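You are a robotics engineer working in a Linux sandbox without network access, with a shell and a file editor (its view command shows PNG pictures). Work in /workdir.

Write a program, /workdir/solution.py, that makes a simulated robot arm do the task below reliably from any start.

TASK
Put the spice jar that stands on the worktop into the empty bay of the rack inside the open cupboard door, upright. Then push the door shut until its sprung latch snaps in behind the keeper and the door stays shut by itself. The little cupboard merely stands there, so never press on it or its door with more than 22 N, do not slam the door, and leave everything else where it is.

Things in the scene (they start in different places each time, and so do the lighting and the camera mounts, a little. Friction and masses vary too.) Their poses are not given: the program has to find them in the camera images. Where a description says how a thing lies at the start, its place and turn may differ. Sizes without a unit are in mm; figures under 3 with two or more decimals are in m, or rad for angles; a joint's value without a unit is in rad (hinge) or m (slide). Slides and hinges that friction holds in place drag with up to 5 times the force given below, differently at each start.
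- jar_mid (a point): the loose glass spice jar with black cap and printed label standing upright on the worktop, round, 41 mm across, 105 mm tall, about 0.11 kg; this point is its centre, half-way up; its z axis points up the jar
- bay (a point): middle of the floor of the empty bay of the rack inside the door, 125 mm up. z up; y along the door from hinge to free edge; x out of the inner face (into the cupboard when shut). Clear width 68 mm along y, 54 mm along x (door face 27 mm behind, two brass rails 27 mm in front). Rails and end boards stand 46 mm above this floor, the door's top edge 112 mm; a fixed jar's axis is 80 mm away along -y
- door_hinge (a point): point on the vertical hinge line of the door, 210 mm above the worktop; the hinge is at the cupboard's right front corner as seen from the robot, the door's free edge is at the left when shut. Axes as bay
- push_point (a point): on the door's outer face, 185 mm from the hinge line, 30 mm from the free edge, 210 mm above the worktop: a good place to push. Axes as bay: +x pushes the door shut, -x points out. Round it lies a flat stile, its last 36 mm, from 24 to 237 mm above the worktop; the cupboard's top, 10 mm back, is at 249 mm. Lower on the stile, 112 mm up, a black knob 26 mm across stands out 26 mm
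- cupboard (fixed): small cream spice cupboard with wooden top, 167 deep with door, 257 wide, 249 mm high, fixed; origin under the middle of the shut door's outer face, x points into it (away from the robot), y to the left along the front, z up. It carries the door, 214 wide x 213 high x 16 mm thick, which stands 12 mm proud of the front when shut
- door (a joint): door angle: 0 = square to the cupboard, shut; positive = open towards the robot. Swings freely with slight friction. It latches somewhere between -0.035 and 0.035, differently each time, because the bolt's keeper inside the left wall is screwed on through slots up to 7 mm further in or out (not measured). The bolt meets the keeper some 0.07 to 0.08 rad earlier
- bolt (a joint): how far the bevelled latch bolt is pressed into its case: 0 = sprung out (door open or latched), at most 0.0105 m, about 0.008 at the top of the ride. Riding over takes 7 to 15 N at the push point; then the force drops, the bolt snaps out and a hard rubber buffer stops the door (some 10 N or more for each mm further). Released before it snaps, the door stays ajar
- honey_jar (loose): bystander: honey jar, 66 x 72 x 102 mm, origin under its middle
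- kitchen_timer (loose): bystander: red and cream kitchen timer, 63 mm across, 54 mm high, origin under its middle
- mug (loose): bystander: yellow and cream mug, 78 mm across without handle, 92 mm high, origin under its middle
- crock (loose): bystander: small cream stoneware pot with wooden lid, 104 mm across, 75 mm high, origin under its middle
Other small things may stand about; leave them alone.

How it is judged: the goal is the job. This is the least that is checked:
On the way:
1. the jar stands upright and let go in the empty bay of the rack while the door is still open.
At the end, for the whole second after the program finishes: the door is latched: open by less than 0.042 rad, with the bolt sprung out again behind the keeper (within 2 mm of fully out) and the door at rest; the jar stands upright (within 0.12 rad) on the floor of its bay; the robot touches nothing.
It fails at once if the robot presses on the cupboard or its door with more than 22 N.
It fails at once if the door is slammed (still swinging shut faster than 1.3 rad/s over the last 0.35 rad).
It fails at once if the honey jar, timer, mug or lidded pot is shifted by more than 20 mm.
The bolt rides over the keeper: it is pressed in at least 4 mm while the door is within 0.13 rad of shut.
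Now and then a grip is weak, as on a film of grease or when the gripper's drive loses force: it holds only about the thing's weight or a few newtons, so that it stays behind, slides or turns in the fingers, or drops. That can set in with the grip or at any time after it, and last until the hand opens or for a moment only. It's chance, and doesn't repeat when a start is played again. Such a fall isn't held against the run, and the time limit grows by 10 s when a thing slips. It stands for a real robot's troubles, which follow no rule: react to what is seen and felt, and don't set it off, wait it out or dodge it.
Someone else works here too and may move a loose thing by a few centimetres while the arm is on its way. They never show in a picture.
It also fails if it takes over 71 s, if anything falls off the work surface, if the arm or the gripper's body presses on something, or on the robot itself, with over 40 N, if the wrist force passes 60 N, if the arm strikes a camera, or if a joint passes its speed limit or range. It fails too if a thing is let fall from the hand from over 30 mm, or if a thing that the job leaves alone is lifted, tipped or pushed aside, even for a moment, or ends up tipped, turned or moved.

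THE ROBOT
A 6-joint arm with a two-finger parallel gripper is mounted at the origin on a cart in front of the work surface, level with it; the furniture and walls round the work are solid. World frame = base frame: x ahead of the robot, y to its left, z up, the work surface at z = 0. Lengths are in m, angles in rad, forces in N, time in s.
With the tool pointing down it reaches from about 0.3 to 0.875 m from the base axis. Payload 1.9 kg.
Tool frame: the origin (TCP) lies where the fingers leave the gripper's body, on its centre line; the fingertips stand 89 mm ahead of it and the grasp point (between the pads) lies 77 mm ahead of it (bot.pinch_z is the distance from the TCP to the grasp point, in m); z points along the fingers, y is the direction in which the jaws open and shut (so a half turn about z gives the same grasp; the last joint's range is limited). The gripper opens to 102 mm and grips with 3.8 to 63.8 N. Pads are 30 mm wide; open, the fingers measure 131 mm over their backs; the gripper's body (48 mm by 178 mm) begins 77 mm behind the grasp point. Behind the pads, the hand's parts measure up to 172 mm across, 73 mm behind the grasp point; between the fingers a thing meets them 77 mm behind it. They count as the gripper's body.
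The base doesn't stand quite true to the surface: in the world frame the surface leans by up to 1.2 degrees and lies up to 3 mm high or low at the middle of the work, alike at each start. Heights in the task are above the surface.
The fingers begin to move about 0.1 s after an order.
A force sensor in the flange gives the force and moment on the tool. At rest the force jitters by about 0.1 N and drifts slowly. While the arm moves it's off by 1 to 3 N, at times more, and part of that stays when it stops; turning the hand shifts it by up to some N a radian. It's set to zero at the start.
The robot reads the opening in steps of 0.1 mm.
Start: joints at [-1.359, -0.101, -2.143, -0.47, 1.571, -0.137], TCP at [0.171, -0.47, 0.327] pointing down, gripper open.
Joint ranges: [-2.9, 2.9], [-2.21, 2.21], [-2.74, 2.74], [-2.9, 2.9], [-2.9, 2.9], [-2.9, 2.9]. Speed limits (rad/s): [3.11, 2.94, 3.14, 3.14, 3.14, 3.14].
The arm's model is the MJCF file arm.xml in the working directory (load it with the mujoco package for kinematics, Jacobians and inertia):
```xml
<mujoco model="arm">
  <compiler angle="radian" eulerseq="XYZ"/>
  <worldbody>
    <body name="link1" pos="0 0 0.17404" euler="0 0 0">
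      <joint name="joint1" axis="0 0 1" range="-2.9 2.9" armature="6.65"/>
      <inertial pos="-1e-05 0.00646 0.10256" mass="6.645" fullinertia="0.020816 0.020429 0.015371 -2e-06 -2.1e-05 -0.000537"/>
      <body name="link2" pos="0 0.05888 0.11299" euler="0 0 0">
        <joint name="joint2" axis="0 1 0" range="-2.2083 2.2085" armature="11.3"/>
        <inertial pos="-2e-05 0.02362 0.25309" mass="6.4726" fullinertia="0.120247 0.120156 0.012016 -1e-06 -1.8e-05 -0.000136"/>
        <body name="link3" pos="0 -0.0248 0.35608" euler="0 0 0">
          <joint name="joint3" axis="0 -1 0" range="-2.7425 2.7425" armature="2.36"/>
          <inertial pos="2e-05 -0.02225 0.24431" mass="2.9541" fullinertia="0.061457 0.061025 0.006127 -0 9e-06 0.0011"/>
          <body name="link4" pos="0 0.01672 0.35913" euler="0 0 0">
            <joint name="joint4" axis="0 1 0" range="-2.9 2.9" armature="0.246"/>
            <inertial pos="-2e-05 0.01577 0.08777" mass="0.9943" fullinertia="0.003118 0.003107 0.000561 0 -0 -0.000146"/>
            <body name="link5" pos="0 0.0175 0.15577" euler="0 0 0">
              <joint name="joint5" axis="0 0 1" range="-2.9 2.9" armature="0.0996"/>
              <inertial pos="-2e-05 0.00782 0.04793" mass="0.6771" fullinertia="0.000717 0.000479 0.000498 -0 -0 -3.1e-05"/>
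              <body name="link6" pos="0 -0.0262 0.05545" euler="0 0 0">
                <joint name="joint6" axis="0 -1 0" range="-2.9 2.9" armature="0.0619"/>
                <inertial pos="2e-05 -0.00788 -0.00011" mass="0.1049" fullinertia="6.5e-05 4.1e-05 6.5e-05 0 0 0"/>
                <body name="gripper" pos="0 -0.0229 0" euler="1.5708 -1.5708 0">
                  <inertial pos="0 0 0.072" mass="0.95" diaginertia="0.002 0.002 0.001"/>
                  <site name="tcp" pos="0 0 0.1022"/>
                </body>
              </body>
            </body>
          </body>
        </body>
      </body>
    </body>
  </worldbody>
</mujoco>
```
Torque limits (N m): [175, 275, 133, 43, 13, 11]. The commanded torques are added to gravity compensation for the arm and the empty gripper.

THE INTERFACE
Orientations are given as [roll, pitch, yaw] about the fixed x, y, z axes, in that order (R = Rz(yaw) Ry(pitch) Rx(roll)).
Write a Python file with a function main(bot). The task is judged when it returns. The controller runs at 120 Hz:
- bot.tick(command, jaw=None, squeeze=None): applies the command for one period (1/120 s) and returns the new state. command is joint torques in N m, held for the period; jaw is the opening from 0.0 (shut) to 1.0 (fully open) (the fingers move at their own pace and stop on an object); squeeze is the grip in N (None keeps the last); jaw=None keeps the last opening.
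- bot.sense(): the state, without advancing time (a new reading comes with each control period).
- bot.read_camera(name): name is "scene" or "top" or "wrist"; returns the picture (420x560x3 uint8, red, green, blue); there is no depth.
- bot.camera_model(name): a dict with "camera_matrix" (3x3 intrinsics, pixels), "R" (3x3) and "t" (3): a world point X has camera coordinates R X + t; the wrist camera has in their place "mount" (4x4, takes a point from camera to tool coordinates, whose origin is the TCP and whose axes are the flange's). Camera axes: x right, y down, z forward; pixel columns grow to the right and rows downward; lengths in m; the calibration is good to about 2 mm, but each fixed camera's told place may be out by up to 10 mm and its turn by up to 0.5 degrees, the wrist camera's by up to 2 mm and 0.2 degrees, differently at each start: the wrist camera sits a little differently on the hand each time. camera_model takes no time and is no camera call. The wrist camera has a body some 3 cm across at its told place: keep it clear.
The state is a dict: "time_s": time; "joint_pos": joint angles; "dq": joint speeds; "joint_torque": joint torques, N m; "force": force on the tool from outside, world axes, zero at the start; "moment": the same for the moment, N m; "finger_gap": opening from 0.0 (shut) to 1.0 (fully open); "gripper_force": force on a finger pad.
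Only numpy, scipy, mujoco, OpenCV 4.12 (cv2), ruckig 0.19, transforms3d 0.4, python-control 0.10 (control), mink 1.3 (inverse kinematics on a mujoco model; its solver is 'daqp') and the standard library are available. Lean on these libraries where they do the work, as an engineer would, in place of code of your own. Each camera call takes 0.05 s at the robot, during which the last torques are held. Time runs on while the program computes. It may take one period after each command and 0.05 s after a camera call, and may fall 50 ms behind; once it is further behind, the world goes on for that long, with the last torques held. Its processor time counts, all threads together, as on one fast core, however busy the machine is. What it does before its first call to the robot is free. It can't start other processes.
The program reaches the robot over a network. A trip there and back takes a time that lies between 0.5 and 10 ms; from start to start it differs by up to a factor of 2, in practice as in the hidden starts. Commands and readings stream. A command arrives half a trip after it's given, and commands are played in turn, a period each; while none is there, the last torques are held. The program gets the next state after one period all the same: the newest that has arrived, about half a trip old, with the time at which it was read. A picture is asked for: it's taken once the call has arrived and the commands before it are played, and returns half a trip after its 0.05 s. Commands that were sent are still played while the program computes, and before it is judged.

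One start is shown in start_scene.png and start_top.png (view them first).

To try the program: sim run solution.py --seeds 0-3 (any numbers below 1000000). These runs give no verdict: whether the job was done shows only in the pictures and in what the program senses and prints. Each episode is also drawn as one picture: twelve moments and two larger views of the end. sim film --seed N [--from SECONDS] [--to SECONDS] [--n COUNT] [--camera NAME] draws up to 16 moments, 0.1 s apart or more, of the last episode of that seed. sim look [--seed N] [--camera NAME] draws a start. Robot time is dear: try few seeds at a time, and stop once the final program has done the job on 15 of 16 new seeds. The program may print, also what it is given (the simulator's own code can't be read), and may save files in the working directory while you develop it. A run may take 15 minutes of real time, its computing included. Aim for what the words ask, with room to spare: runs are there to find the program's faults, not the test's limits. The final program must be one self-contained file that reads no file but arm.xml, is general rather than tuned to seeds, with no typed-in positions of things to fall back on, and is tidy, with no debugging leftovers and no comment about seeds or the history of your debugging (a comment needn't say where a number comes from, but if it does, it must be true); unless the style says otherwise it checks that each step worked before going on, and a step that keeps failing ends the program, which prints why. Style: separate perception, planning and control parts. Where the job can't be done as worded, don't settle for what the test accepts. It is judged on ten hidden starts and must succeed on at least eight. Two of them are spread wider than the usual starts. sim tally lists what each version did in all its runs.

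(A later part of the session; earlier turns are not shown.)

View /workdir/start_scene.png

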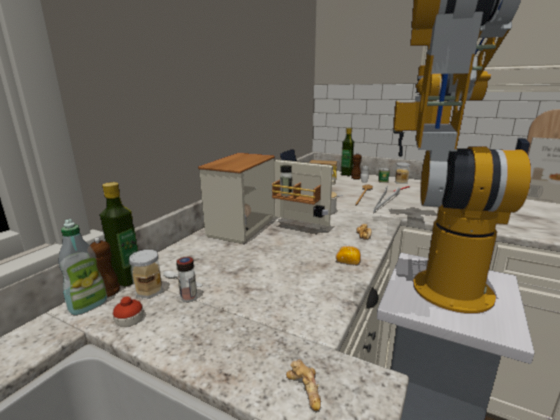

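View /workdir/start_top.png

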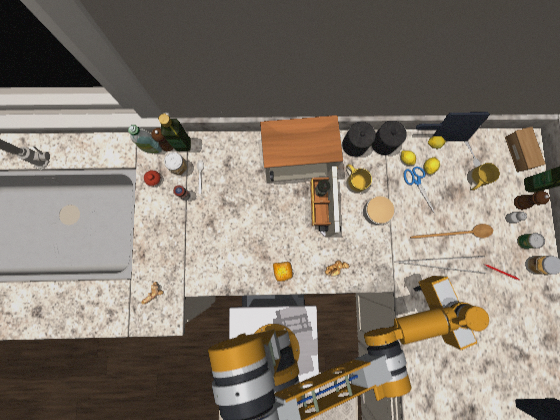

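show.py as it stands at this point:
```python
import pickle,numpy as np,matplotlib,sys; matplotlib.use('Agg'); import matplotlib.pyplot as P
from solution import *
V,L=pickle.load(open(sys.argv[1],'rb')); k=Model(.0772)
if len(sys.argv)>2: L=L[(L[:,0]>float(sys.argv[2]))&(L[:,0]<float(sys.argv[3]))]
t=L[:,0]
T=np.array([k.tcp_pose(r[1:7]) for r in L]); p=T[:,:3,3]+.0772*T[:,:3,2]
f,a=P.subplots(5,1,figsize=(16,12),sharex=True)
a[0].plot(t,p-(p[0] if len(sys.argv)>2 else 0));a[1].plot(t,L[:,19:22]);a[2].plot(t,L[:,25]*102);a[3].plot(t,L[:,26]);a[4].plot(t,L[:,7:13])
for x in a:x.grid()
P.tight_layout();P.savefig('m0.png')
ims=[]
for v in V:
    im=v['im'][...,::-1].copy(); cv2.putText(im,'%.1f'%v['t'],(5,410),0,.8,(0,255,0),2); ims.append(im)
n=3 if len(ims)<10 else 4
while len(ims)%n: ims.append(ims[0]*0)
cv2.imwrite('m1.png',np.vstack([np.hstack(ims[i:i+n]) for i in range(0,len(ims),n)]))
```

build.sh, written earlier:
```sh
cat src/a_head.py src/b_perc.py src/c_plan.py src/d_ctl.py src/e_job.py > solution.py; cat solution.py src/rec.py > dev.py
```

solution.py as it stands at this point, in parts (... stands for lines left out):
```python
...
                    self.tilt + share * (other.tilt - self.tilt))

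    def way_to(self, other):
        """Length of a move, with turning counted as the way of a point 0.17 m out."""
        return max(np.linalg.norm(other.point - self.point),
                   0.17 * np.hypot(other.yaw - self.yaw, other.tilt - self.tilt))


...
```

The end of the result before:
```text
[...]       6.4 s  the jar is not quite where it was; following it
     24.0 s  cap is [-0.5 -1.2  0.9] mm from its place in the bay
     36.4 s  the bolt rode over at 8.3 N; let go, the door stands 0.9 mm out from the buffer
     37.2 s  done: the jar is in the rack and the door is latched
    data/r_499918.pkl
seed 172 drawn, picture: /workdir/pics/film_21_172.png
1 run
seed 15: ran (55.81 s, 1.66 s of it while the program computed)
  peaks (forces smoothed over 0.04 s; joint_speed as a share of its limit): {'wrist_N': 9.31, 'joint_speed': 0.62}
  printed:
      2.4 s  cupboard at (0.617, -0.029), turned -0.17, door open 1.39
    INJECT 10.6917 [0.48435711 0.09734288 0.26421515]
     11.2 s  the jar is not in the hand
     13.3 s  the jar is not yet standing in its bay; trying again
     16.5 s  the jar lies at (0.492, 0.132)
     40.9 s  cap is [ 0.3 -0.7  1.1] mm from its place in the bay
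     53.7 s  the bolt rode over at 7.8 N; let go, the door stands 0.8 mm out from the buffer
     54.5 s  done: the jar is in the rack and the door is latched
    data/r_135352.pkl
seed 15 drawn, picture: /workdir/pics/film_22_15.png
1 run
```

```bash
cd /workdir; python show.py data/r_499918.pkl 5 21; sim film --seed 172 --from 7 --to 19 --n 16
```

View /workdir/m0.png

View /workdir/m1.png

```text
picture: /workdir/pics/part_5_172.png
```

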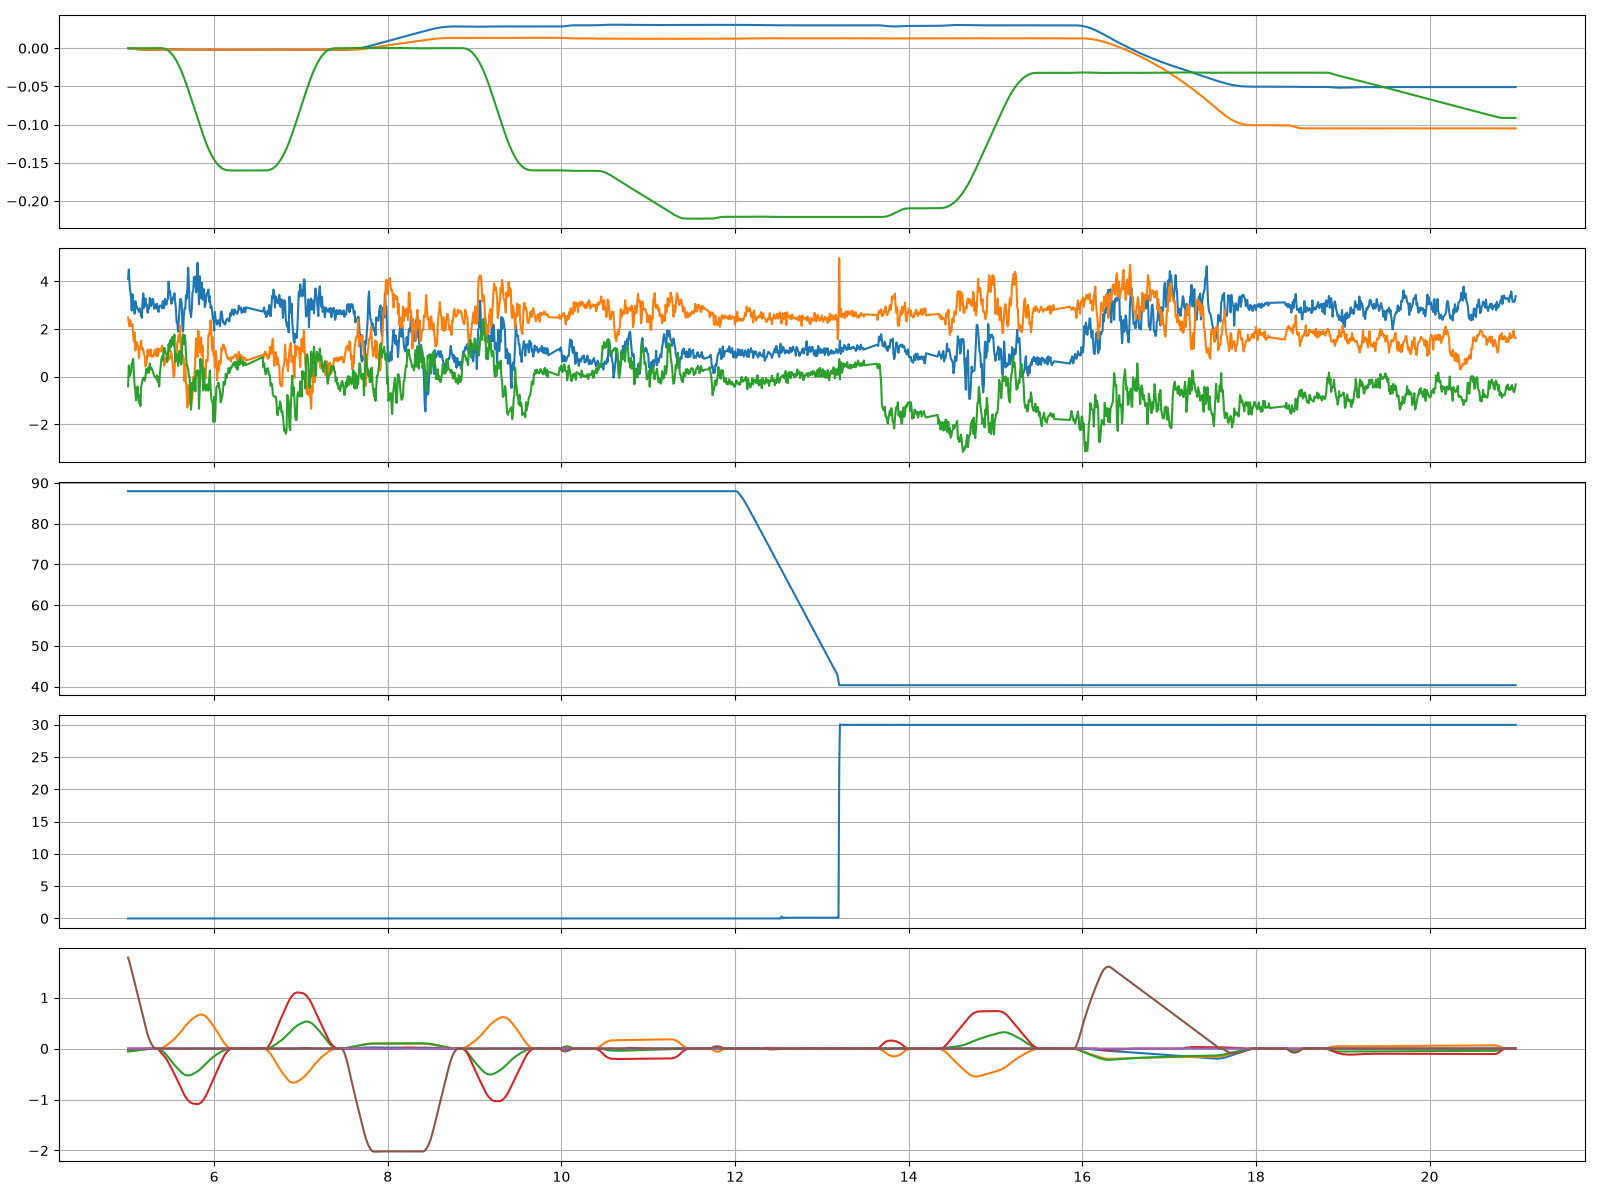

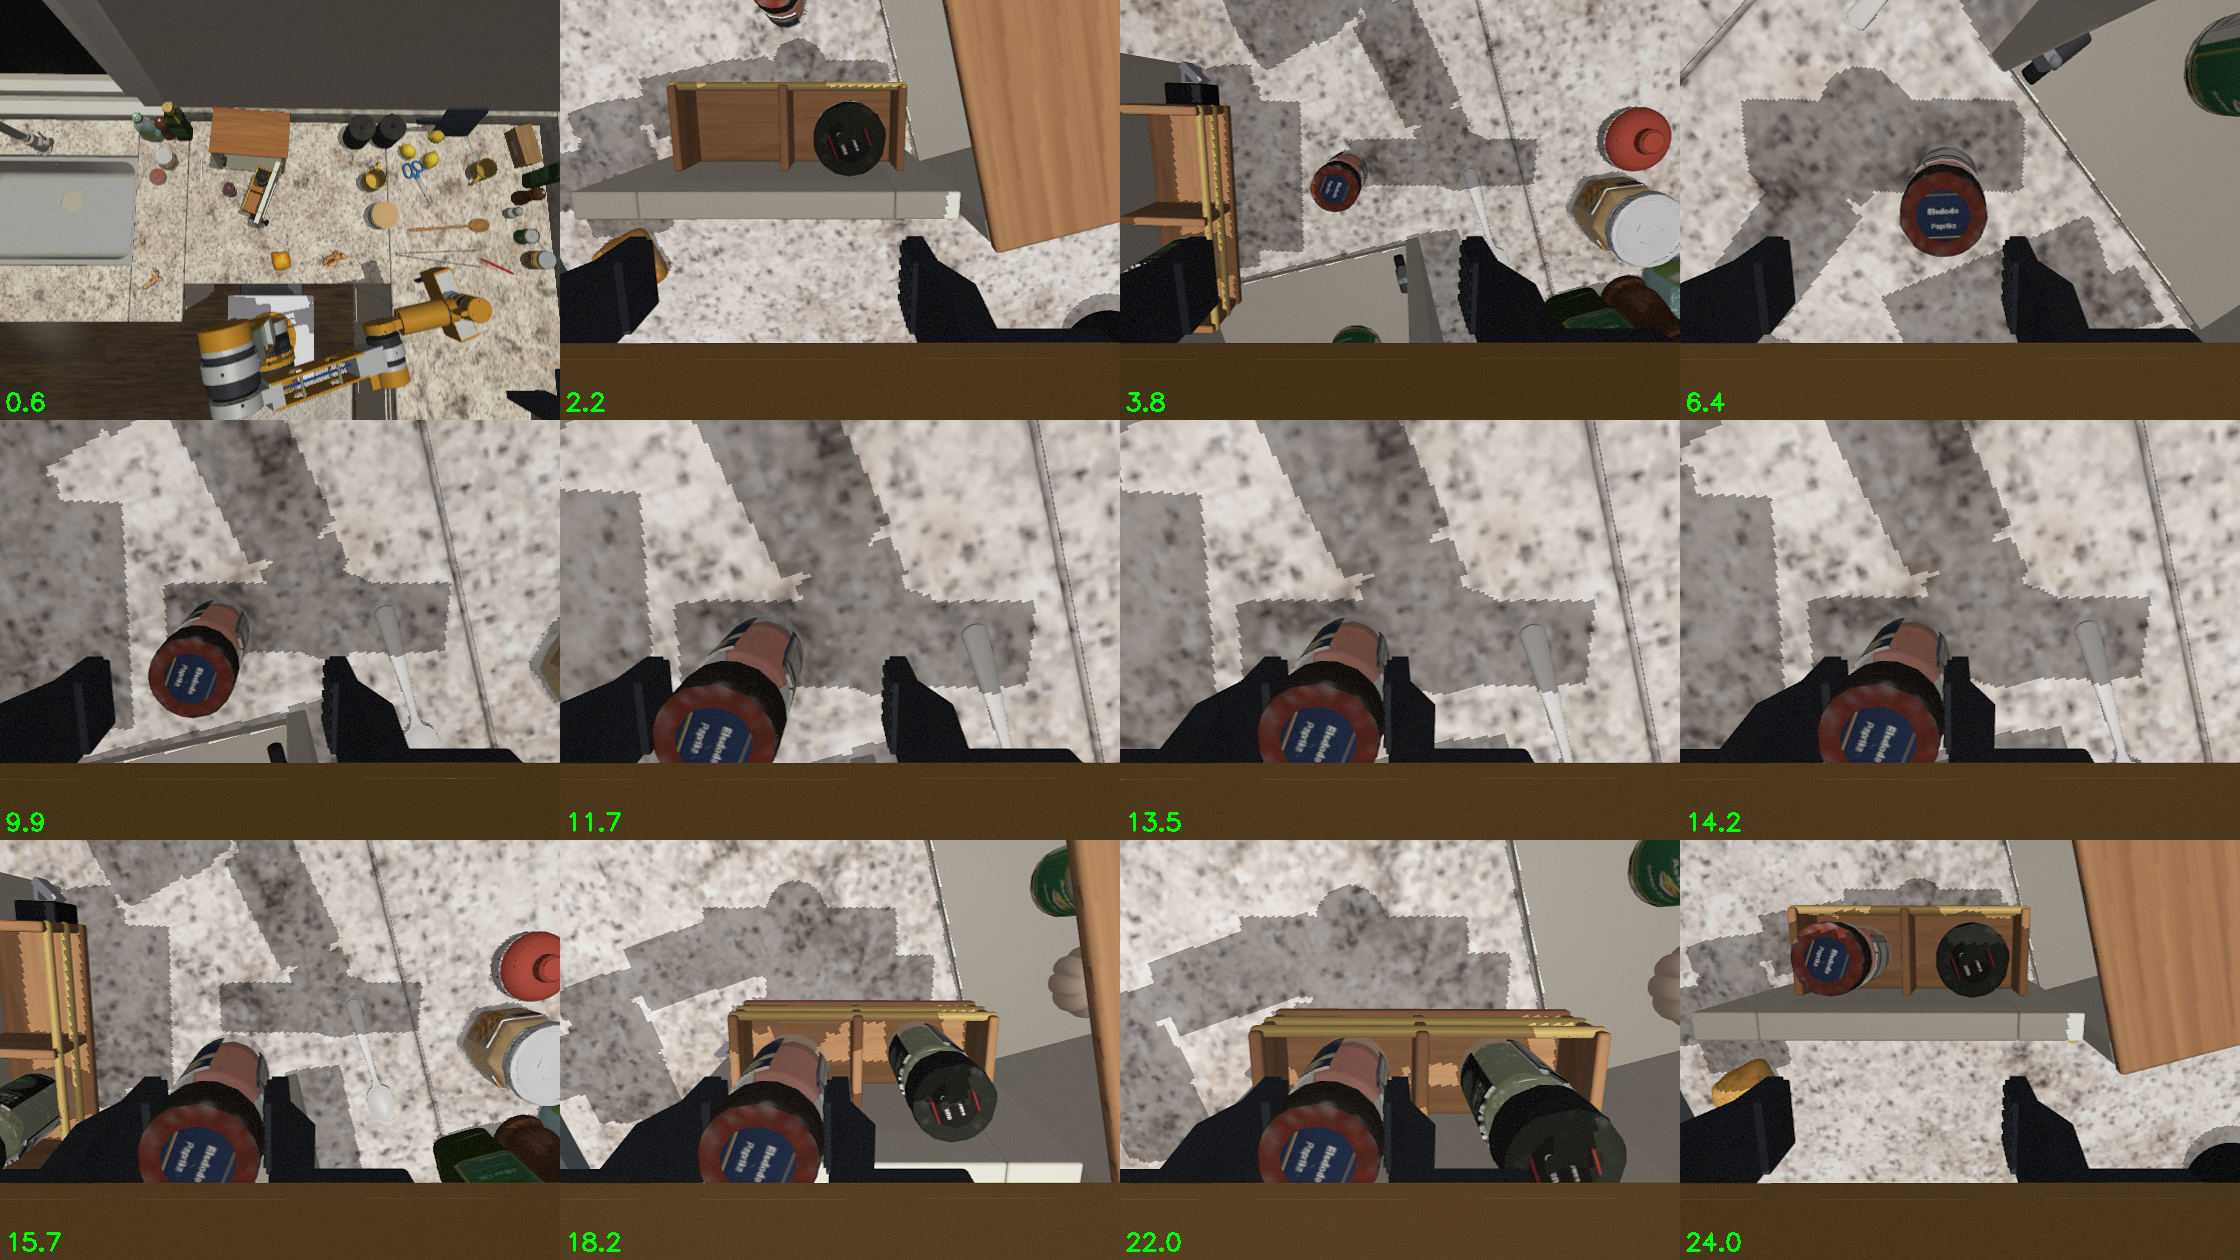

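```bash
cd /workdir; sed -i 's/a point 0.17 m out/a point 0.2 m out/; s/0.17 \* np.hypot(other.yaw/0.2 * np.hypot(other.yaw/' src/a_head.py; sh build.sh; python -m pyflakes solution.py 2>&1 | head; sed -n '/^# -* perception/,/^# -* job/p' solution.py | head -330
```

```bash
cd /workdir; sed -n '/^# -* planning/,/^# -* job/p' solution.py
```

```text
# ------------------------------------------------------------------ perception

WOOD_WARMTH = 0.25                  # log(red / blue) between the worktop's and the wood's
MIN_CAP_SCORE = 0.115
HAND_ROW = 336                      # the gripper's body fills the wrist picture below this row
FINGER_ROW = 230                    # the fingers reach up to this row


class View:
    """A picture with its camera. Colours are log ratios, which shadows hardly change."""

    def __init__(self, image, model, tcp_pose=None):
        self.image = image
        self.K = np.asarray(model["camera_matrix"])
        self.rows = image.shape[0]
        if tcp_pose is None:
            self.R, self.t = np.asarray(model["R"]), np.asarray(model["t"])
        else:
            to_camera = np.linalg.inv(tcp_pose @ np.asarray(model["mount"]))
            self.R, self.t = to_camera[:3, :3], to_camera[:3, 3]
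            self.rows = HAND_ROW
        self.centre = -self.R.T @ self.t
        r, g, b = cv2.split(cv2.GaussianBlur(cv2.log(image.astype(np.float32) + 5), (0, 0), 0.8))
        grey = ((np.abs(r - b) < 0.35) & (g > np.log(40)))[::4, ::4]
        self.brightness = g
        self.warmth = r - b - np.median((r - b)[::4, ::4][grey])
        self.redness = r - g - np.median((r - g)[::4, ::4][grey])

    def wood(self):
        wooden = (self.warmth > WOOD_WARMTH) & (self.warmth < 1.5) & (self.redness > 0.1)
        return wooden.astype(np.float32)

    def project(self, points):
        pixels = (np.asarray(points) @ self.R.T + self.t) @ self.K.T
        return pixels[..., :2] / pixels[..., 2:]

    def sees(self, pixels, margin=0):
        return np.all((pixels > margin)
                      & (pixels < [self.image.shape[1] - 1 - margin, self.rows - margin]), axis=-1)

    def sample(self, channel, pixels):
        return map_coordinates(channel, [pixels[..., 1], pixels[..., 0]], order=1, mode="nearest")

    def plan(self, channel, grid, height, rows=None):
        """The channel as a map of the level plane at this height, and where it is known."""
        to_world = np.array([[0, grid.cell, grid.x0], [grid.cell, 0, grid.y0],
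                             [0, 0, height], [0, 0, 1]])
        H = self.K @ np.c_[self.R, self.t] @ to_world
        flags = cv2.WARP_INVERSE_MAP | cv2.INTER_LINEAR
        seen = channel[:rows or self.rows]
        return (cv2.warpPerspective(seen, H, grid.shape[::-1], flags=flags),
                cv2.warpPerspective(np.ones_like(seen), H, grid.shape[::-1], flags=flags) > 0.99)

    def silhouette(self, solids):
        """Mask of the pixels covered by convex solids, each given by its corners."""
        mask = np.zeros(self.image.shape[:2], np.uint8)
        for corners in solids:
            hull = cv2.convexHull(self.project(corners).astype(np.float32))
            cv2.fillConvexPoly(mask, np.round(hull * 16).astype(np.int32), 1, shift=4)
        return mask


@dataclass(frozen=True)
class Grid:
    """Square cells over the worktop: rows run along x, columns along y."""
    x0: float
    y0: float
    cell: float
    shape: tuple

    @staticmethod
    def around(point, reach, cell):
        n = round(reach / cell)
        return Grid(point[0] - n * cell, point[1] - n * cell, cell, (2 * n + 1, 2 * n + 1))

    def to_world(self, row, column):
        return np.array([self.x0 + row * self.cell, self.y0 + column * self.cell])

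    def lookup(self, values, points):
        cells = (np.asarray(points)[..., :2] - [self.x0, self.y0]) / self.cell
        return map_coordinates(values, [cells[..., 0], cells[..., 1]], order=1, mode="nearest")


WORKSPACE = Grid(0.15, -0.75, 0.003, (270, 500))


def disc(radius):
    size = 2 * round(radius) + 1
    return cv2.getStructuringElement(cv2.MORPH_ELLIPSE, (size, size))


def best_placement(grid, maps, headings, rate):
    """Search square maps for the place and heading of a pattern: (place, heading, score).

    rate(mean) scores all places at once; mean(name, along, across) averages a map over a
    rectangle, given as ranges from the place against the heading and across it.
    """
    size = max(grid.shape)
    middle = (np.array(grid.shape) - 1) / 2
    best = (-np.inf, None, None)
    for heading in headings:
        turn = rot_z(heading + np.pi)[:2, :2]
        origin = middle - turn @ [(size - 1) / 2, (size - 1) / 2]
        warp = np.c_[turn[::-1, ::-1], origin[::-1]]
        turned = {name: cv2.warpAffine(values, warp, (size, size),
                                       flags=cv2.WARP_INVERSE_MAP | cv2.INTER_LINEAR)
                  for name, values in maps.items()}

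        def mean(name, along, across):
            (r0, r1), (c0, c1) = np.round(np.array([along, across]) / grid.cell).astype(int)
            box = cv2.blur(turned[name], (c1 - c0 + 1, r1 - r0 + 1), anchor=(0, 0),
                           borderType=cv2.BORDER_CONSTANT)
            return np.roll(box, (-r0, -c0), axis=(0, 1))

        score = rate(mean)
        cell = np.unravel_index(np.argmax(score), score.shape)
        if score[cell] > best[0]:
            best = (score[cell], grid.to_world(*(origin + turn @ cell)), heading)
    score, place, heading = best
    return place, heading, score


def find_cupboard(top):
    """Rough cupboard pose from the overhead picture: its wooden top, then its rack."""
    mask = (top.plan(top.wood(), WORKSPACE, TOP_BOX[2][1])[0] > 0.5).astype(np.uint8)
    mask = cv2.morphologyEx(mask, cv2.MORPH_OPEN, disc(0.04 / WORKSPACE.cell))
    size = np.ptp(TOP_BOX[:2], axis=1)
    found = []
    for contour in cv2.findContours(mask, cv2.RETR_EXTERNAL, cv2.CHAIN_APPROX_NONE)[0]:
        corners = np.array([WORKSPACE.to_world(row, column)
                            for column, row in cv2.boxPoints(cv2.minAreaRect(contour))])
        short, long = sorted(np.diff(corners[:3], axis=0), key=np.linalg.norm)
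        misfit = np.abs(np.linalg.norm([short, long], axis=1) - size).max()
        found.append((misfit, corners.mean(axis=0), np.arctan(short[1] / short[0])))
    if not found or min(f[0] for f in found) > 0.04:
        raise StepFailed("the cupboard's wooden top is not in the overhead picture")
    _, middle, yaw = min(found, key=lambda f: f[0])
    x, y = middle - np.mean(TOP_BOX[0]) * rot_z(yaw)[:2, 0]
    return find_door(top, Cupboard(x, y, float(yaw), 0.0), np.arange(0.4, 2.4, 0.02))


def find_door(view, cupboard, angles):
    """The cupboard with its door at the angle that puts the rack on the most wood."""
    (x0, x1), (y0, y1), _ = RACK_BOXES[0]
    rack = box_corners((np.linspace(x0, x1, 8), np.linspace(y0, y1, 20), [BAY[2] + 0.02]))
    wood = view.wood()
    pixels = np.array([view.project(cupboard.with_door(a).from_door(rack)) for a in angles])
    cover = np.mean(view.sample(wood, pixels) * view.sees(pixels), axis=1)
    if cover.max() < 0.25:
        raise StepFailed("the rack of the open door is not in the picture")
    return cupboard.with_door(angles[cover.argmax()])


def find_edges(view, channel, pixels, normals, reach, min_drop):
    """Along each normal, the place where the channel drops most, and whether it drops enough."""
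    offsets = np.arange(-reach - 2, reach + 2.1, 0.5)
    values = view.sample(channel, pixels[:, None] + offsets[:, None] * normals[:, None])
    drop, offsets = values[:, :-6] - values[:, 6:], offsets[3:-3]
    peak = drop.max(axis=1, keepdims=True)
    near_peak = np.abs(offsets - offsets[drop.argmax(axis=1), None]) <= 2
    weight = np.clip(drop - 0.6 * peak, 0, None) * near_peak + 1e-9
    shift = weight @ offsets / weight.sum(axis=1)
    return pixels + shift[:, None] * normals, peak[:, 0] > min_drop


def wood_outline(view, cupboard, hidden):
    """Points on the outline of the wooden parts: (box, corner weights, outward normal)."""
    boxes = cupboard.wooden_boxes()
    covered = view.silhouette(boxes) | hidden
    owners, weights, normals = [], [], []
    for k, corners in enumerate(view.project(boxes)):
        hull = cv2.convexHull(corners.astype(np.float32), returnPoints=False)[:, 0]
        for i, j in zip(hull, np.roll(hull, -1)):
            edge = corners[j] - corners[i]
            length = np.linalg.norm(edge)
            if length < 12:
                continue
            normal = np.array([edge[1], -edge[0]]) / length
            normal *= np.sign(normal @ (corners[i] - corners.mean(axis=0)))
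            share = np.arange(5, length - 5, 4)[:, None] / length
            weights.append((1 - share) * np.eye(8)[i] + share * np.eye(8)[j])
            owners += [k] * len(share)
            normals += [normal] * len(share)
    owners, weights, normals = np.array(owners), np.concatenate(weights), np.array(normals)
    pixels = view.project(np.einsum("nc,ncd->nd", weights, boxes[owners]))
    keep = view.sees(pixels, 6) & (view.sample(covered, pixels + 3 * normals) == 0)
    return owners[keep], weights[keep], normals[keep]


def align_cupboard(view, guess):
    """Move a rough pose so that its rack lies on the oblong of wood in the picture."""
    middle = np.r_[np.mean(RACK_BOXES[0][:2], axis=1), BAY[2] + 0.03]
    half_width, half_length = np.ptp(RACK_BOXES[0][:2], axis=1) / 2
    grid = Grid.around(guess.from_door(middle), 0.17, 0.002)
    along, across = (-half_length, half_length), (-half_width, half_width)

    def rate(mean):
        sides = [mean("wood", along, (x, x + 0.016)) for x in (across[0] - 0.016, across[1])]
        ends = [mean("wood", (y, y + 0.016), across) for y in (along[0] - 0.016, along[1])]
        fixed_jar = mean("wood", (0.03, 0.05), (-0.01, 0.01))
        return mean("wood", along, across) - 0.5 * sum(sides) - 0.35 * sum(ends) - 0.25 * fixed_jar

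    maps = {"wood": view.plan(view.wood(), grid, middle[2])[0]}
    headings = guess.door_yaw + np.pi / 2 + np.arange(-0.3, 0.31, 0.025)
    place, heading, _ = best_placement(grid, maps, headings, rate)
    turned = guess.with_door(heading - np.pi / 2 - guess.yaw)
    dx, dy = place - turned.from_door(middle)[:2]
    return replace(turned, x=guess.x + dx, y=guess.y + dy)


def fit_cupboard(view, guess, free, reaches, occluders=()):
    """Fit the free fields of the pose to the outline of the wood in a wrist picture."""
    hidden = view.silhouette(occluders)
    cupboard = guess
    for reach in reaches:
        owners, weights, normals = wood_outline(view, cupboard, hidden)

        def outline(pose):
            return view.project(np.einsum("nc,ncd->nd", weights, pose.wooden_boxes()[owners]))

        def posed(values):
            return replace(guess, **dict(zip(free, values)))

        def misfit(values):
            return np.sum((outline(posed(values)) - edges) * normals, axis=1)[good]

        edges, good = find_edges(view, view.warmth, outline(cupboard), normals, reach, 0.2)
        on_rack = owners[good] > 0
        if on_rack.sum() < 25:
            raise StepFailed("too little of the rack is in the wrist picture")
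        fit = least_squares(misfit, [getattr(cupboard, name) for name in free], loss="cauchy",
                            f_scale=reach / 5, x_scale=0.01, max_nfev=8)
        cupboard = posed(fit.x)
    if np.sum(np.abs(fit.fun[on_rack]) < 1.5) < 0.5 * np.sum(owners > 0):
        raise StepFailed("the rack's model does not fit the wrist picture")
    return cupboard


def locate_cupboard(view, guess):
    """Exact pose of cupboard and door from a wrist picture taken above the rack."""
    return fit_cupboard(view, align_cupboard(view, guess), ("x", "y", "z", "yaw", "door"),
                        (20, 12, 6, 3))


def find_cap(view, grid, height):
    """Best match of the cap's red ring and blue label on a level plane: (point, score)."""
    n = round(0.026 / grid.cell)
    radius = np.hypot(*np.mgrid[-n:n + 1, -n:n + 1]) * grid.cell
    red, known = view.plan(np.clip(view.redness, -0.3, 0.6), grid, height)
    warm, _ = view.plan(np.clip(view.warmth, -0.5, 0.6), grid, height)

    def mean(channel, inner, outer):
        kernel = ((radius >= inner) & (radius < outer)).astype(np.float32)
        support = cv2.filter2D(known.astype(np.float32), -1, kernel)
        return cv2.filter2D(channel * known, -1, kernel) / np.maximum(support, 0.35 * kernel.sum())

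    ring = mean(red, *CAP_RING)
    score = np.min([ring - 0.5 * mean(red, 0.022, 0.026), ring - mean(red, 0, CAP_RING[0]),
                    0.1 - 2 * mean(warm, 0, CAP_RING[0])], axis=0)
    row, column = np.unravel_index(np.argmax(score), score.shape)
    return np.r_[grid.to_world(row, column), height], score[row, column]


def fit_cap(view, guess):
    """Centre of the level cap, its height too, from the ring's edges; None if they do not fit."""
    angles = np.linspace(0, 2 * np.pi, 72, endpoint=False)
    spokes = np.c_[np.cos(angles), np.sin(angles), 0 * angles]
    rim = np.r_[CAP_RING[0] * spokes, CAP_RING[1] * spokes]
    off_ring = 0.001 * np.r_[-spokes, spokes]
    centre = guess
    for reach_mm in (3.5, 2.0, 1.2):
        pixels = view.project(centre + rim)
        normals = view.project(centre + rim + off_ring) - pixels
        scale = np.linalg.norm(normals, axis=1, keepdims=True)
        normals /= scale
        reach = max(2, round(reach_mm * scale.mean()))
        edges, good = find_edges(view, view.redness, pixels, normals, reach, 0.2)
        good &= view.sees(edges, 2)
        if good.sum() < 40:
            return None
        fit = least_squares(
            lambda c: np.sum((view.project(c + rim) - edges) * normals, axis=1)[good],
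            centre, loss="cauchy", f_scale=reach / 4, x_scale=0.01, max_nfev=8)
        centre = fit.x
    return centre if np.sum(np.abs(fit.fun) < 1.2) >= 45 else None


def locate_cap(view, near, reach, lower=(0.0,)):
    """The upright jar's cap within reach of a point, tried at several heights; or None."""
    grid = Grid.around(near, reach + 0.03, 0.001)
    matches = [find_cap(view, grid, near[2] - drop) for drop in lower]
    for point, score in sorted(matches, key=lambda match: -match[1]):
        cap = fit_cap(view, point) if score > MIN_CAP_SCORE else None
        if cap is not None:
            return cap
    return None


def locate_rack(view, cupboard):
    """The cupboard with its door's present angle, and the cap of a jar in the bay or None."""
    cupboard = find_door(view, cupboard, cupboard.door + np.arange(-0.5, 0.5, 0.02))
    cap = locate_cap(view, cupboard.from_door(BAY + JAR_HEIGHT * UP), 0.03)
    occluders = [] if cap is None else [jar_outline(cap, margin=0.004)]
    return fit_cupboard(view, cupboard, ("door",), (20, 8, 3), occluders), cap


# Patches of a lying jar: ranges down from the top of its cap, and across.
CAP_SIDE = ((0.002, 0.018), (-0.017, 0.017))
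JAR_SIDE = ((0.028, 0.100), (-0.017, 0.017))


def find_fallen_jar(before, after, ignored, near):
    """Rough pose of a lying jar, from what has changed between two overhead pictures."""
    grid = Grid.around(near, 0.33, 0.004)
    keep = (after.silhouette(ignored) == 0) & (after.warmth < 0.6)
    darker = before.brightness - after.brightness
    darker = (darker - np.median(darker)) * keep
    change = np.abs(darker) + 2 * np.abs(after.redness - before.redness) * keep
    maps = {"darker": after.plan(darker, grid, JAR_RADIUS)[0],
            "change": after.plan(np.minimum(change, 0.25), grid, JAR_RADIUS)[0]}

    def rate(mean):
        neck = mean("darker", (0.026, 0.036), CAP_SIDE[1])
        return (mean("darker", *CAP_SIDE) - 0.5 * np.maximum(neck, 0)
                + 3 * mean("change", *JAR_SIDE))

    place, heading, score = best_placement(grid, maps, np.arange(0, 2 * np.pi, 0.2), rate)
    if score < 0.7:
        raise StepFailed("the jar is nowhere to be seen on the worktop")
    return np.r_[place, JAR_RADIUS], heading
```

```text
# -------------------------------------------------------------------- planning

GRIP_DEPTH = 0.033                  # grasp point below the top of the standing jar's cap
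FALLEN_GRIP_DEPTH = 0.045
PICK_GAP = 0.088
RELEASE_GAP = 0.058
CLEAR_HEIGHT = 0.295                # grasp point height at which the empty hand clears the cupboard
CARRY_HEIGHT = BAY[2] + RAIL_HEIGHT + 0.020 + JAR_HEIGHT - GRIP_DEPTH
TURNING_HEIGHT = 0.095              # grasp point height at which the jar can be turned upright
APPROACH = 0.06                     # way along the fingers to and from a leaning grasp
TIGHT = 0.008                       # least clearance of the hand when taking a fallen jar
CLUTTER_HEIGHT = 0.115              # taken for other things, whose heights are not measured
BACK_ROW = 0.10                     # behind the cupboard's front, things may be taller than that
WRIST_RADIUS = 0.055
COLUMN = ((0.0, 0.10), (0.0, 0.37))                 # the arm's base and shoulder: radius, height
MAX_TWIST = 2.6                     # hand yaw from the arm's bearing, within the last joint's range
PUSH_RADIUS = 0.195                 # middle of the door's outer stile
PUSH_HEIGHT = 0.207
PUSH_TILT = 0.3                     # the fingertips lead, so nothing else nears the cupboard
FINGER_CORNER = np.array([0.015, 0.0, 0.012])       # leading edge of the shut fingers, tool axes


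def open_hand_points():
    """Points on the opened hand, in tool axes from the grasp point."""
    inner, back = PICK_GAP / 2, PICK_GAP / 2 + 0.0145
    tips = box_corners(((-0.015, 0.015), (-back, -inner, inner, back), (0.012, -0.015)))
    shanks = box_corners(((-0.015, 0.015), (-back - 0.012, back + 0.012), (-0.045,)))
    levels = (-0.073, -0.11, -0.15)
    sides = box_corners(((-0.024, 0.024), np.linspace(-0.089, 0.089, 19), levels))
    ends = box_corners(((-0.012, 0.0, 0.012), (-0.089, 0.089), levels))
    camera = box_corners(((0.054, 0.084), (0.01, 0.04), (-0.145, -0.175)))
    return np.r_[tips, shanks, sides, ends, camera]


HAND_POINTS = open_hand_points()


def hand_outline(hand):
    return hand.point + HAND_POINTS @ hand.rotation.T


def box_distance(points, box):
    low, high = np.transpose(box)
    outside = np.maximum(low - points, points - high)
    return np.linalg.norm(np.maximum(outside, 0), axis=-1) + np.minimum(outside.max(axis=-1), 0)


@dataclass(frozen=True)
class Surroundings:
    """What the arm has to keep clear of."""
    cupboard: Cupboard
    clutter: np.ndarray             # distance to the nearest other thing, over WORKSPACE
    model: "Model"

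    def from_cupboard(self, points):
        on_door = self.cupboard.to_door(points)
        return min(box_distance(self.cupboard.to_body(points), BODY_BOX).min(),
                   *(box_distance(on_door, box).min() for box in DOOR_BOXES))

    def from_clutter(self, points):
        beside = WORKSPACE.lookup(self.clutter, points)
        return np.maximum(beside, points[:, 2] - CLUTTER_HEIGHT).min()

    def hand_room(self, hand):
        points = hand_outline(hand)
        above_worktop = points[HAND_POINTS[:, 2] < -0.05, 2].min()
        return min(self.from_cupboard(points), self.from_clutter(points), above_worktop)

    def wrist_room(self, q):
        points = self.model.wrist_points(q)
        from_column = box_distance(np.c_[np.hypot(*points[:, :2].T), points[:, 2]], COLUMN).min()
        from_back_row = BACK_ROW - self.cupboard.to_body(points)[:, 0].max()
        return min(self.from_cupboard(points), self.from_clutter(points), points[:, 2].min(),
                   from_column, from_back_row) - WRIST_RADIUS

    def passable(self, way, margin):
        """Whether the arm reaches all along these poses, hand and wrist keeping the margin."""
        hands = [a.towards(b, share) for a, b in zip(way, way[1:]) for share in (0, 0.3, 0.65)]
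        hands.append(way[-1])
        if any(self.hand_room(hand) < margin for hand in hands):
            return False
        q = None
        for hand in hands:
            q = self.model.solve(hand, q)
            if q is None or abs(q[4] - np.pi / 2) > 1.3 or self.wrist_room(q) < margin:
                return False
        return True


def overhead(hand):
    """The pose straight above, pointing down, from which the hand can go anywhere."""
    return Hand(hand.point, hand.yaw).at_height(CLEAR_HEIGHT)


def plan_pick(cap, around):
    """Grasp from above, at the yaw nearest to the rack's that leaves the descending hand room.

    In a tight corner the hand stays off centre, and the closing fingers draw the jar out.
    """
    def from_cupboard(hand):
        points = hand_outline(hand)
        return around.from_cupboard(np.r_[points, points + 0.02 * UP])

    def merit(hand):
        return (2 * min(from_cupboard(hand), 0.04)
                + min(around.from_clutter(hand_outline(hand)), 0.05)
                - 0.004 * abs(hand.yaw - around.cupboard.door_yaw))

    yaws = around.cupboard.door_yaw + np.arange(-2.4, 1.9, 0.1)
    yaws = yaws[np.abs(yaws - np.arctan2(cap[1], cap[0])) < MAX_TWIST]
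    for offsets in ((0.0,), (-0.008, 0.008), (-0.015, 0.015)):
        hand = max((Hand(cap - GRIP_DEPTH * UP + offset * rot_z(yaw)[:, 1], yaw)
                    for yaw in yaws for offset in offsets), key=merit)
        if from_cupboard(hand) > 0.010:
            break
    return hand


@dataclass(frozen=True)
class Transfer:
    """Poses to take the lying jar, to pass through with it, and to set it down."""
    grasp: Hand
    way: list
    setting: Hand
    lying: tuple = None             # (cap, heading) afterwards, if it is not stood up


def fallen_grasps(cap, heading, around, options, margin):
    """The roomiest free grasps of a lying jar, as (hand, side, the cap once gripped).

    An option is (depth below the cap, lean of the hand over the cap, skew of the pads to the
    jar, which closing takes out). Side is +1 with the camera towards the jar's bottom.
    """
    grasps = []
    for (depth, lean, skew), side in itertools.product(options, (1, -1)):
        grip = cap - depth * rot_z(heading)[:, 0] + (around.cupboard.z + 0.005) * UP
        yaw = (heading + skew + (0 if side > 0 else np.pi)) % (2 * np.pi) - np.pi
        hand = Hand(grip, yaw, side * lean)
        merit = (min(around.hand_room(hand), 0.025) - 0.005 * abs(skew)
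                 - 0.001 * abs(yaw - around.cupboard.door_yaw))
        gripped = (np.r_[(grip + depth * rot_z(heading + skew)[:, 0])[:2], cap[2]], heading + skew)
        grasps.append((merit, hand, side, gripped))
    free = ((hand, side, gripped) for _, hand, side, gripped in sorted(grasps, key=lambda g: -g[0])
            if around.passable(way_in(hand), margin))
    return itertools.islice(free, 4)


def way_in(hand):
    near = hand.backed_off(APPROACH)
    return [overhead(near), overhead(near).towards(near, 0.5), near, hand]


def plan_stand_up(cap, heading, free_spot, around, margin=TIGHT):
    """Grip the lying jar with a leaning hand and stand it down a quarter turn on; or None.

    The jar is stood on the way from where it lies to a spot known to be free.
    """
    height = around.cupboard.z + JAR_HEIGHT - FALLEN_GRIP_DEPTH
    options = [(FALLEN_GRIP_DEPTH, lean, 0.0) for lean in (0.8, 0.6, 1.0, 0.4, 0.25)]
    for grasp, side, _ in fallen_grasps(cap, heading, around, options, margin):
        for turn, share in itertools.product((0, 0.7, -0.7, 1.4, -1.4, 2.1, -2.1), (0.3, 0.65, 1)):
            spot = grasp.point + share * (free_spot - grasp.point)
            setting = Hand(spot, grasp.yaw + turn, grasp.tilt - side * np.pi / 2).at_height(height)
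            way = [grasp.at_height(TURNING_HEIGHT), setting.at_height(TURNING_HEIGHT)]
            if (around.from_cupboard(setting.point[None] + 0.1 * UP) > 0.09
                    and around.passable(way_in(setting)[::-1], margin + TIGHT)
                    and around.passable([grasp, *way, setting], margin)):
                return Transfer(grasp, way, setting)
    return None


def plan_shift(cap, heading, free_spot, around):
    """Lay a jar that cannot be stood up from where it lies somewhere it can be; or None."""
    depths = (JAR_HEIGHT / 2, 0.085, 0.02)
    options = [*itertools.product(depths, (0.0, -0.4, 0.4), (0.0, 0.5, -0.5)),
               *itertools.product(depths, (-0.8, 0.8, -1.05), (0.0,))]
    from_door, from_body = rot_z(around.cupboard.door_yaw)[:, 0], -rot_z(around.cupboard.yaw)[:, 0]
    spots = (free_spot, (free_spot + cap) / 2, free_spot + 0.06 * from_body,
             free_spot + 0.06 * (from_door + from_body))
    for grasp, _, (held_cap, held_heading) in fallen_grasps(cap, heading, around, options, TIGHT):
        for turn, spot in itertools.product((0, 0.9, -0.9, 1.7, -1.7), spots):
            shift = (spot - grasp.point) * [1, 1, 0]
            setting = Hand(grasp.point + shift, grasp.yaw + turn, grasp.tilt)
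            lying = (setting.point + rot_z(turn) @ (held_cap - grasp.point), held_heading + turn)
            jar = jar_outline(lying[0], rot_z(lying[1])[:, 0])
            way = [hand.shifted(0.025 * UP) for hand in (grasp, grasp.shifted(shift / 2), setting)]
            if (min(around.from_clutter(jar), around.from_cupboard(jar)) > 0.03
                    and around.passable([grasp, *way, *way_in(setting)[::-1]], TIGHT)
                    and plan_stand_up(*lying, free_spot, around, 2 * TIGHT)):
                return Transfer(grasp, way, setting, lying)
    return None


def rack_view(cupboard):
    """Camera straight above the rack, with the cupboard's top in the picture too."""
    return Hand(cupboard.from_door([BAY[0] - 0.06, 0.095, 0.31]), cupboard.door_yaw)


def fallen_view(cap, heading, yaw):
    """Camera above a lying jar and a little to its own side, so that the fingers hide nothing."""
    middle = cap - JAR_HEIGHT / 2 * rot_z(heading)[:, 0]
    return overhead(Hand(middle - 0.035 * rot_z(yaw)[:, 0], yaw))


def carry_path(start, cupboard):
    """Level curve round the cupboard's corner, ending above the bay square to the door.

    Returns the path, as a function of the share done, and its length for pacing.
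    """
    end = cupboard.from_door([BAY[0] + 0.004, BAY[1], CARRY_HEIGHT])
    lead = np.clip(cupboard.to_door(start.point)[0] - BAY[0], 0.004, 0.10)
    corner = cupboard.from_door([BAY[0] + lead, BAY[1], CARRY_HEIGHT])
    turn = cupboard.door_yaw - start.yaw
    detour = max(0.0, cupboard.to_body(start.point)[0] + 0.06)
    outward = -rot_z(cupboard.yaw)[:, 0]

    def path(s):
        point = (1 - s) ** 2 * start.point + 2 * s * (1 - s) * corner + s ** 2 * end
        point = point + 6 * s * (1 - s) ** 2 * detour * outward
        return Hand(point, start.yaw + turn * (1 - (1 - s) ** 2))

    legs = np.linalg.norm([corner - start.point, end - corner], axis=1)
    return path, max(1.6 * legs.max() + 3 * detour, legs.sum(), 0.26 * abs(turn))


def push_pose(cupboard, angle, hand_angle=None):
    """Fingertips on the stile of the door at this angle; the hand may be held at another."""
    tip = cupboard.with_door(angle).from_door([DOOR_OUTER_X, PUSH_RADIUS, PUSH_HEIGHT])
    hand = Hand(tip, cupboard.yaw + (angle if hand_angle is None else hand_angle), PUSH_TILT)
    return hand.shifted(-hand.rotation @ FINGER_CORNER)


# --------------------------------------------------------------------- control

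PERIOD = 1 / 120
MAX_GAP = 0.102
SQUEEZE = 30.0


class Model:
    """Kinematics and dynamics of the arm."""

    def __init__(self, pinch_z):
        self.pinch_z = pinch_z
        self.model = mujoco.MjModel.from_xml_path("arm.xml")
        self.model.opt.gravity[:] = 0       # the robot compensates gravity itself
        self.data = mujoco.MjData(self.model)
        self.configuration = mink.Configuration(self.model)
        self.task = mink.FrameTask("tcp", "site", position_cost=1.0, orientation_cost=0.3)
        self.inertia = np.zeros((6, 6))

    def tcp_pose(self, q):
        self.configuration.update(q)
        return self.configuration.get_transform_frame_to_world("tcp", "site").as_matrix()

    def hand(self, q):
        pose = self.tcp_pose(q)
        yaw = np.arctan2(pose[1, 0], pose[0, 0])
        return Hand(pose[:3, 3] + self.pinch_z * pose[:3, 2], yaw, np.arcsin(pose[2, 0]))

    def wrist_points(self, q):
        """Points on the centre line of the forearm's lower half and the wrist links."""
        self.configuration.update(q)
        elbow, joint4, joint5, joint6 = self.configuration.data.xpos[3:7]
        return np.r_[np.linspace((elbow + joint4) / 2, joint4, 4), np.linspace(joint5, joint6, 2),
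                     np.linspace(joint4, joint5, 4)]

    def solve(self, hand, q=None):
        """Joint angles for a hand pose, near q or else elbow up; None if out of range."""
        if q is None:
            bearing = np.arctan2(hand.point[1], hand.point[0])
            q = np.array([bearing, 0.0, -2.0, -0.4, np.pi / 2, bearing - hand.yaw])
        rotation = hand.rotation
        tcp = hand.point - self.pinch_z * rotation[:, 2]
        self.configuration.update(q)
        self.task.set_target(
            mink.SE3.from_rotation_and_translation(mink.SO3.from_matrix(rotation), tcp))
        for _ in range(30):
            step = mink.solve_ik(self.configuration, [self.task], 1.0, "daqp", 1e-6, limits=[])
            size = np.abs(step).max()
            self.configuration.integrate_inplace(step / max(1.0, size / 0.3), 1.0)
            if size < 2e-3:
                q = self.configuration.q
                return q if np.all(np.abs(q) < self.model.jnt_range[:, 1] - 0.08) else None
        return None

    def dynamics(self, q, dq):
        """Inertia matrix and velocity-dependent torques."""
        self.data.qpos[:], self.data.qvel[:] = q, dq
        mujoco.mj_forward(self.model, self.data)
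        mujoco.mj_fullM(self.model, self.data, self.inertia)
        return self.inertia, self.data.qfrc_bias


class Arm:
    """Computed-torque servo with jerk-limited moves, the gripper and the senses."""

    KP, KD, KI = 350.0, 30.0, 5.0
    WRIST_KP = np.array([0, 0, 0, 20.0, 20.0, 15.0])
    WRIST_KD = np.array([0, 0, 0, 0.5, 0.5, 0.4])
    DRY_FRICTION = np.array([2.0, 2.3, 1.4, 0.6, 0.14, 0.12])
    VISCOUS_FRICTION = np.array([2.0, 2.5, 1.4, 0.35, 0.15, 0.1])

    def __init__(self, bot, model):
        self.bot, self.model = bot, model
        self.state = bot.sense()
        self.setpoints = deque([np.array(self.state["joint_pos"])] * 3, maxlen=3)
        self.hand = self.measured_hand()    # the pose last ordered
        self.integral = np.zeros(6)
        self.forces = deque([np.zeros(3)], maxlen=18)
        self.force_zero = np.zeros(3)
        self.jaw = 1.0
        self.stopped = False

    @property
    def time(self):
        return self.state["time_s"]

    @property
    def gap(self):
        return self.state["finger_gap"] * MAX_GAP

    @property
    def force(self):
        """Force on the tool since it was last zeroed, lightly smoothed."""
        return np.mean(list(self.forces)[-3:], axis=0) - self.force_zero

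    @property
    def jolt(self):
        """Change of the force over the last moments, which the sensor's slow shifts spare."""
        return np.linalg.norm(self.force + self.force_zero - self.forces[0])

    @property
    def pad_force(self):
        return self.state["gripper_force"]

    def measured_hand(self):
        return self.model.hand(self.state["joint_pos"])

    def servo(self, q):
        """One control period. Feedback uses the previous setpoint, as readings come late."""
        if q is None:
            raise StepFailed("the hand's target is out of the arm's reach")
        self.setpoints.append(q)
        before, now, after = self.setpoints
        speed = (after - before) / (2 * PERIOD)
        acceleration = (after - 2 * now + before) / PERIOD ** 2
        inertia, bias = self.model.dynamics(now, speed)
        error = (before + now) / 2 - self.state["joint_pos"]
        speed_error = (now - before) / PERIOD - self.state["dq"]
        spring = inertia @ (self.KP * error) + self.WRIST_KP * error
        damper = inertia @ (self.KD * speed_error) + self.WRIST_KD * speed_error
        friction = self.DRY_FRICTION * np.tanh(speed / 0.005) + self.VISCOUS_FRICTION * speed
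        self.integral += self.KI * PERIOD * spring
        self.send(inertia @ acceleration + bias + friction + spring + damper + self.integral)

    def send(self, torque):
        self.state = self.bot.tick(torque, jaw=self.jaw, squeeze=SQUEEZE)
        self.forces.append(np.array(self.state["force"]))

    def hold(self, seconds):
        for _ in range(round(seconds / PERIOD)):
            self.servo(self.setpoints[-1])

    def zero_force(self):
        self.hold(0.2)
        self.force_zero = np.mean(self.forces, axis=0)

    def progress(self, length, speed, acceleration, stop=None):
        """Shares of a path, one per period; brakes early once stop() holds."""
        self.stopped = False
        if length < 1e-5:
            return
        generator, order, output = Ruckig(1, PERIOD), InputParameter(1), OutputParameter(1)
        order.current_position, order.target_position = [0.0], [length]
        order.max_velocity, order.max_acceleration = [speed], [acceleration]
        order.max_jerk = [8 * acceleration]
        result = Result.Working
        while result == Result.Working:
            if stop is not None and not self.stopped and stop():
                self.stopped = True
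                order.control_interface = ControlInterface.Velocity
                order.max_acceleration, order.max_jerk = [2.5], [80.0]
            result = generator.update(order, output)
            output.pass_to_input(order)
            yield min(output.new_position[0] / length, 1.0)

    def follow(self, path, length, speed, acceleration=0.7, stop=None):
        """Move the hand along path(share). True if stop() ended the move."""
        for share in self.progress(length, speed, acceleration, stop):
            hand = path(share)
            self.servo(self.model.solve(hand, self.setpoints[-1]))
            self.hand = hand
        return self.stopped

    def move(self, goal, speed=0.35, acceleration=1.2, stop=None):
        """Straight move of the grasp point. True if stop() ended the move."""
        start = self.hand
        return self.follow(lambda share: start.towards(goal, share), start.way_to(goal), speed,
                           acceleration, stop)

    def feel(self, goal, speed, limit, stop=lambda: False):
        """Straight move until the force against it passes the limit. True if it ended early."""
        way = goal.point - self.hand.point
        way = way / max(np.linalg.norm(way), 1e-9)
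        self.zero_force()
        return self.move(goal, speed, 0.7, lambda: -self.force @ way > limit or stop())

    def swing(self, goal):
        """Move in joint space, for long ways high above the worktop."""
        start, end = self.setpoints[-1], self.model.solve(goal)
        if end is None:
            raise StepFailed("the hand's target is out of the arm's reach")
        for share in self.progress(np.abs(end - start).max(), 1.8, 4.5):
            self.servo(start + share * (end - start))
        self.hand = goal

    def set_gap(self, gap, wait=True):
        """Order an opening, and wait until the fingers have come to rest."""
        self.jaw = gap / MAX_GAP
        if wait:
            self.hold(0.2)
            for _ in range(25):
                before = self.gap
                self.hold(0.06)
                if abs(self.gap - before) < 0.0003:
                    break

    def narrow_slowly(self, gap):
        for opening in np.arange(self.gap, gap, -0.04 * PERIOD):
            self.jaw = opening / MAX_GAP
            self.hold(PERIOD)

    def picture(self, name, settle=0.15):
        """A picture at rest. The torque left on is too small to overcome the joints' friction."""
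        self.hold(settle)
        self.send(np.clip(self.integral, -0.4 * self.DRY_FRICTION, 0.4 * self.DRY_FRICTION))
        image = self.bot.read_camera(name)
        self.state = self.bot.sense()
        tcp_pose = self.model.tcp_pose(self.state["joint_pos"]) if name == "wrist" else None
        return View(image, self.bot.camera_model(name), tcp_pose)


# ------------------------------------------------------------------------- job
```

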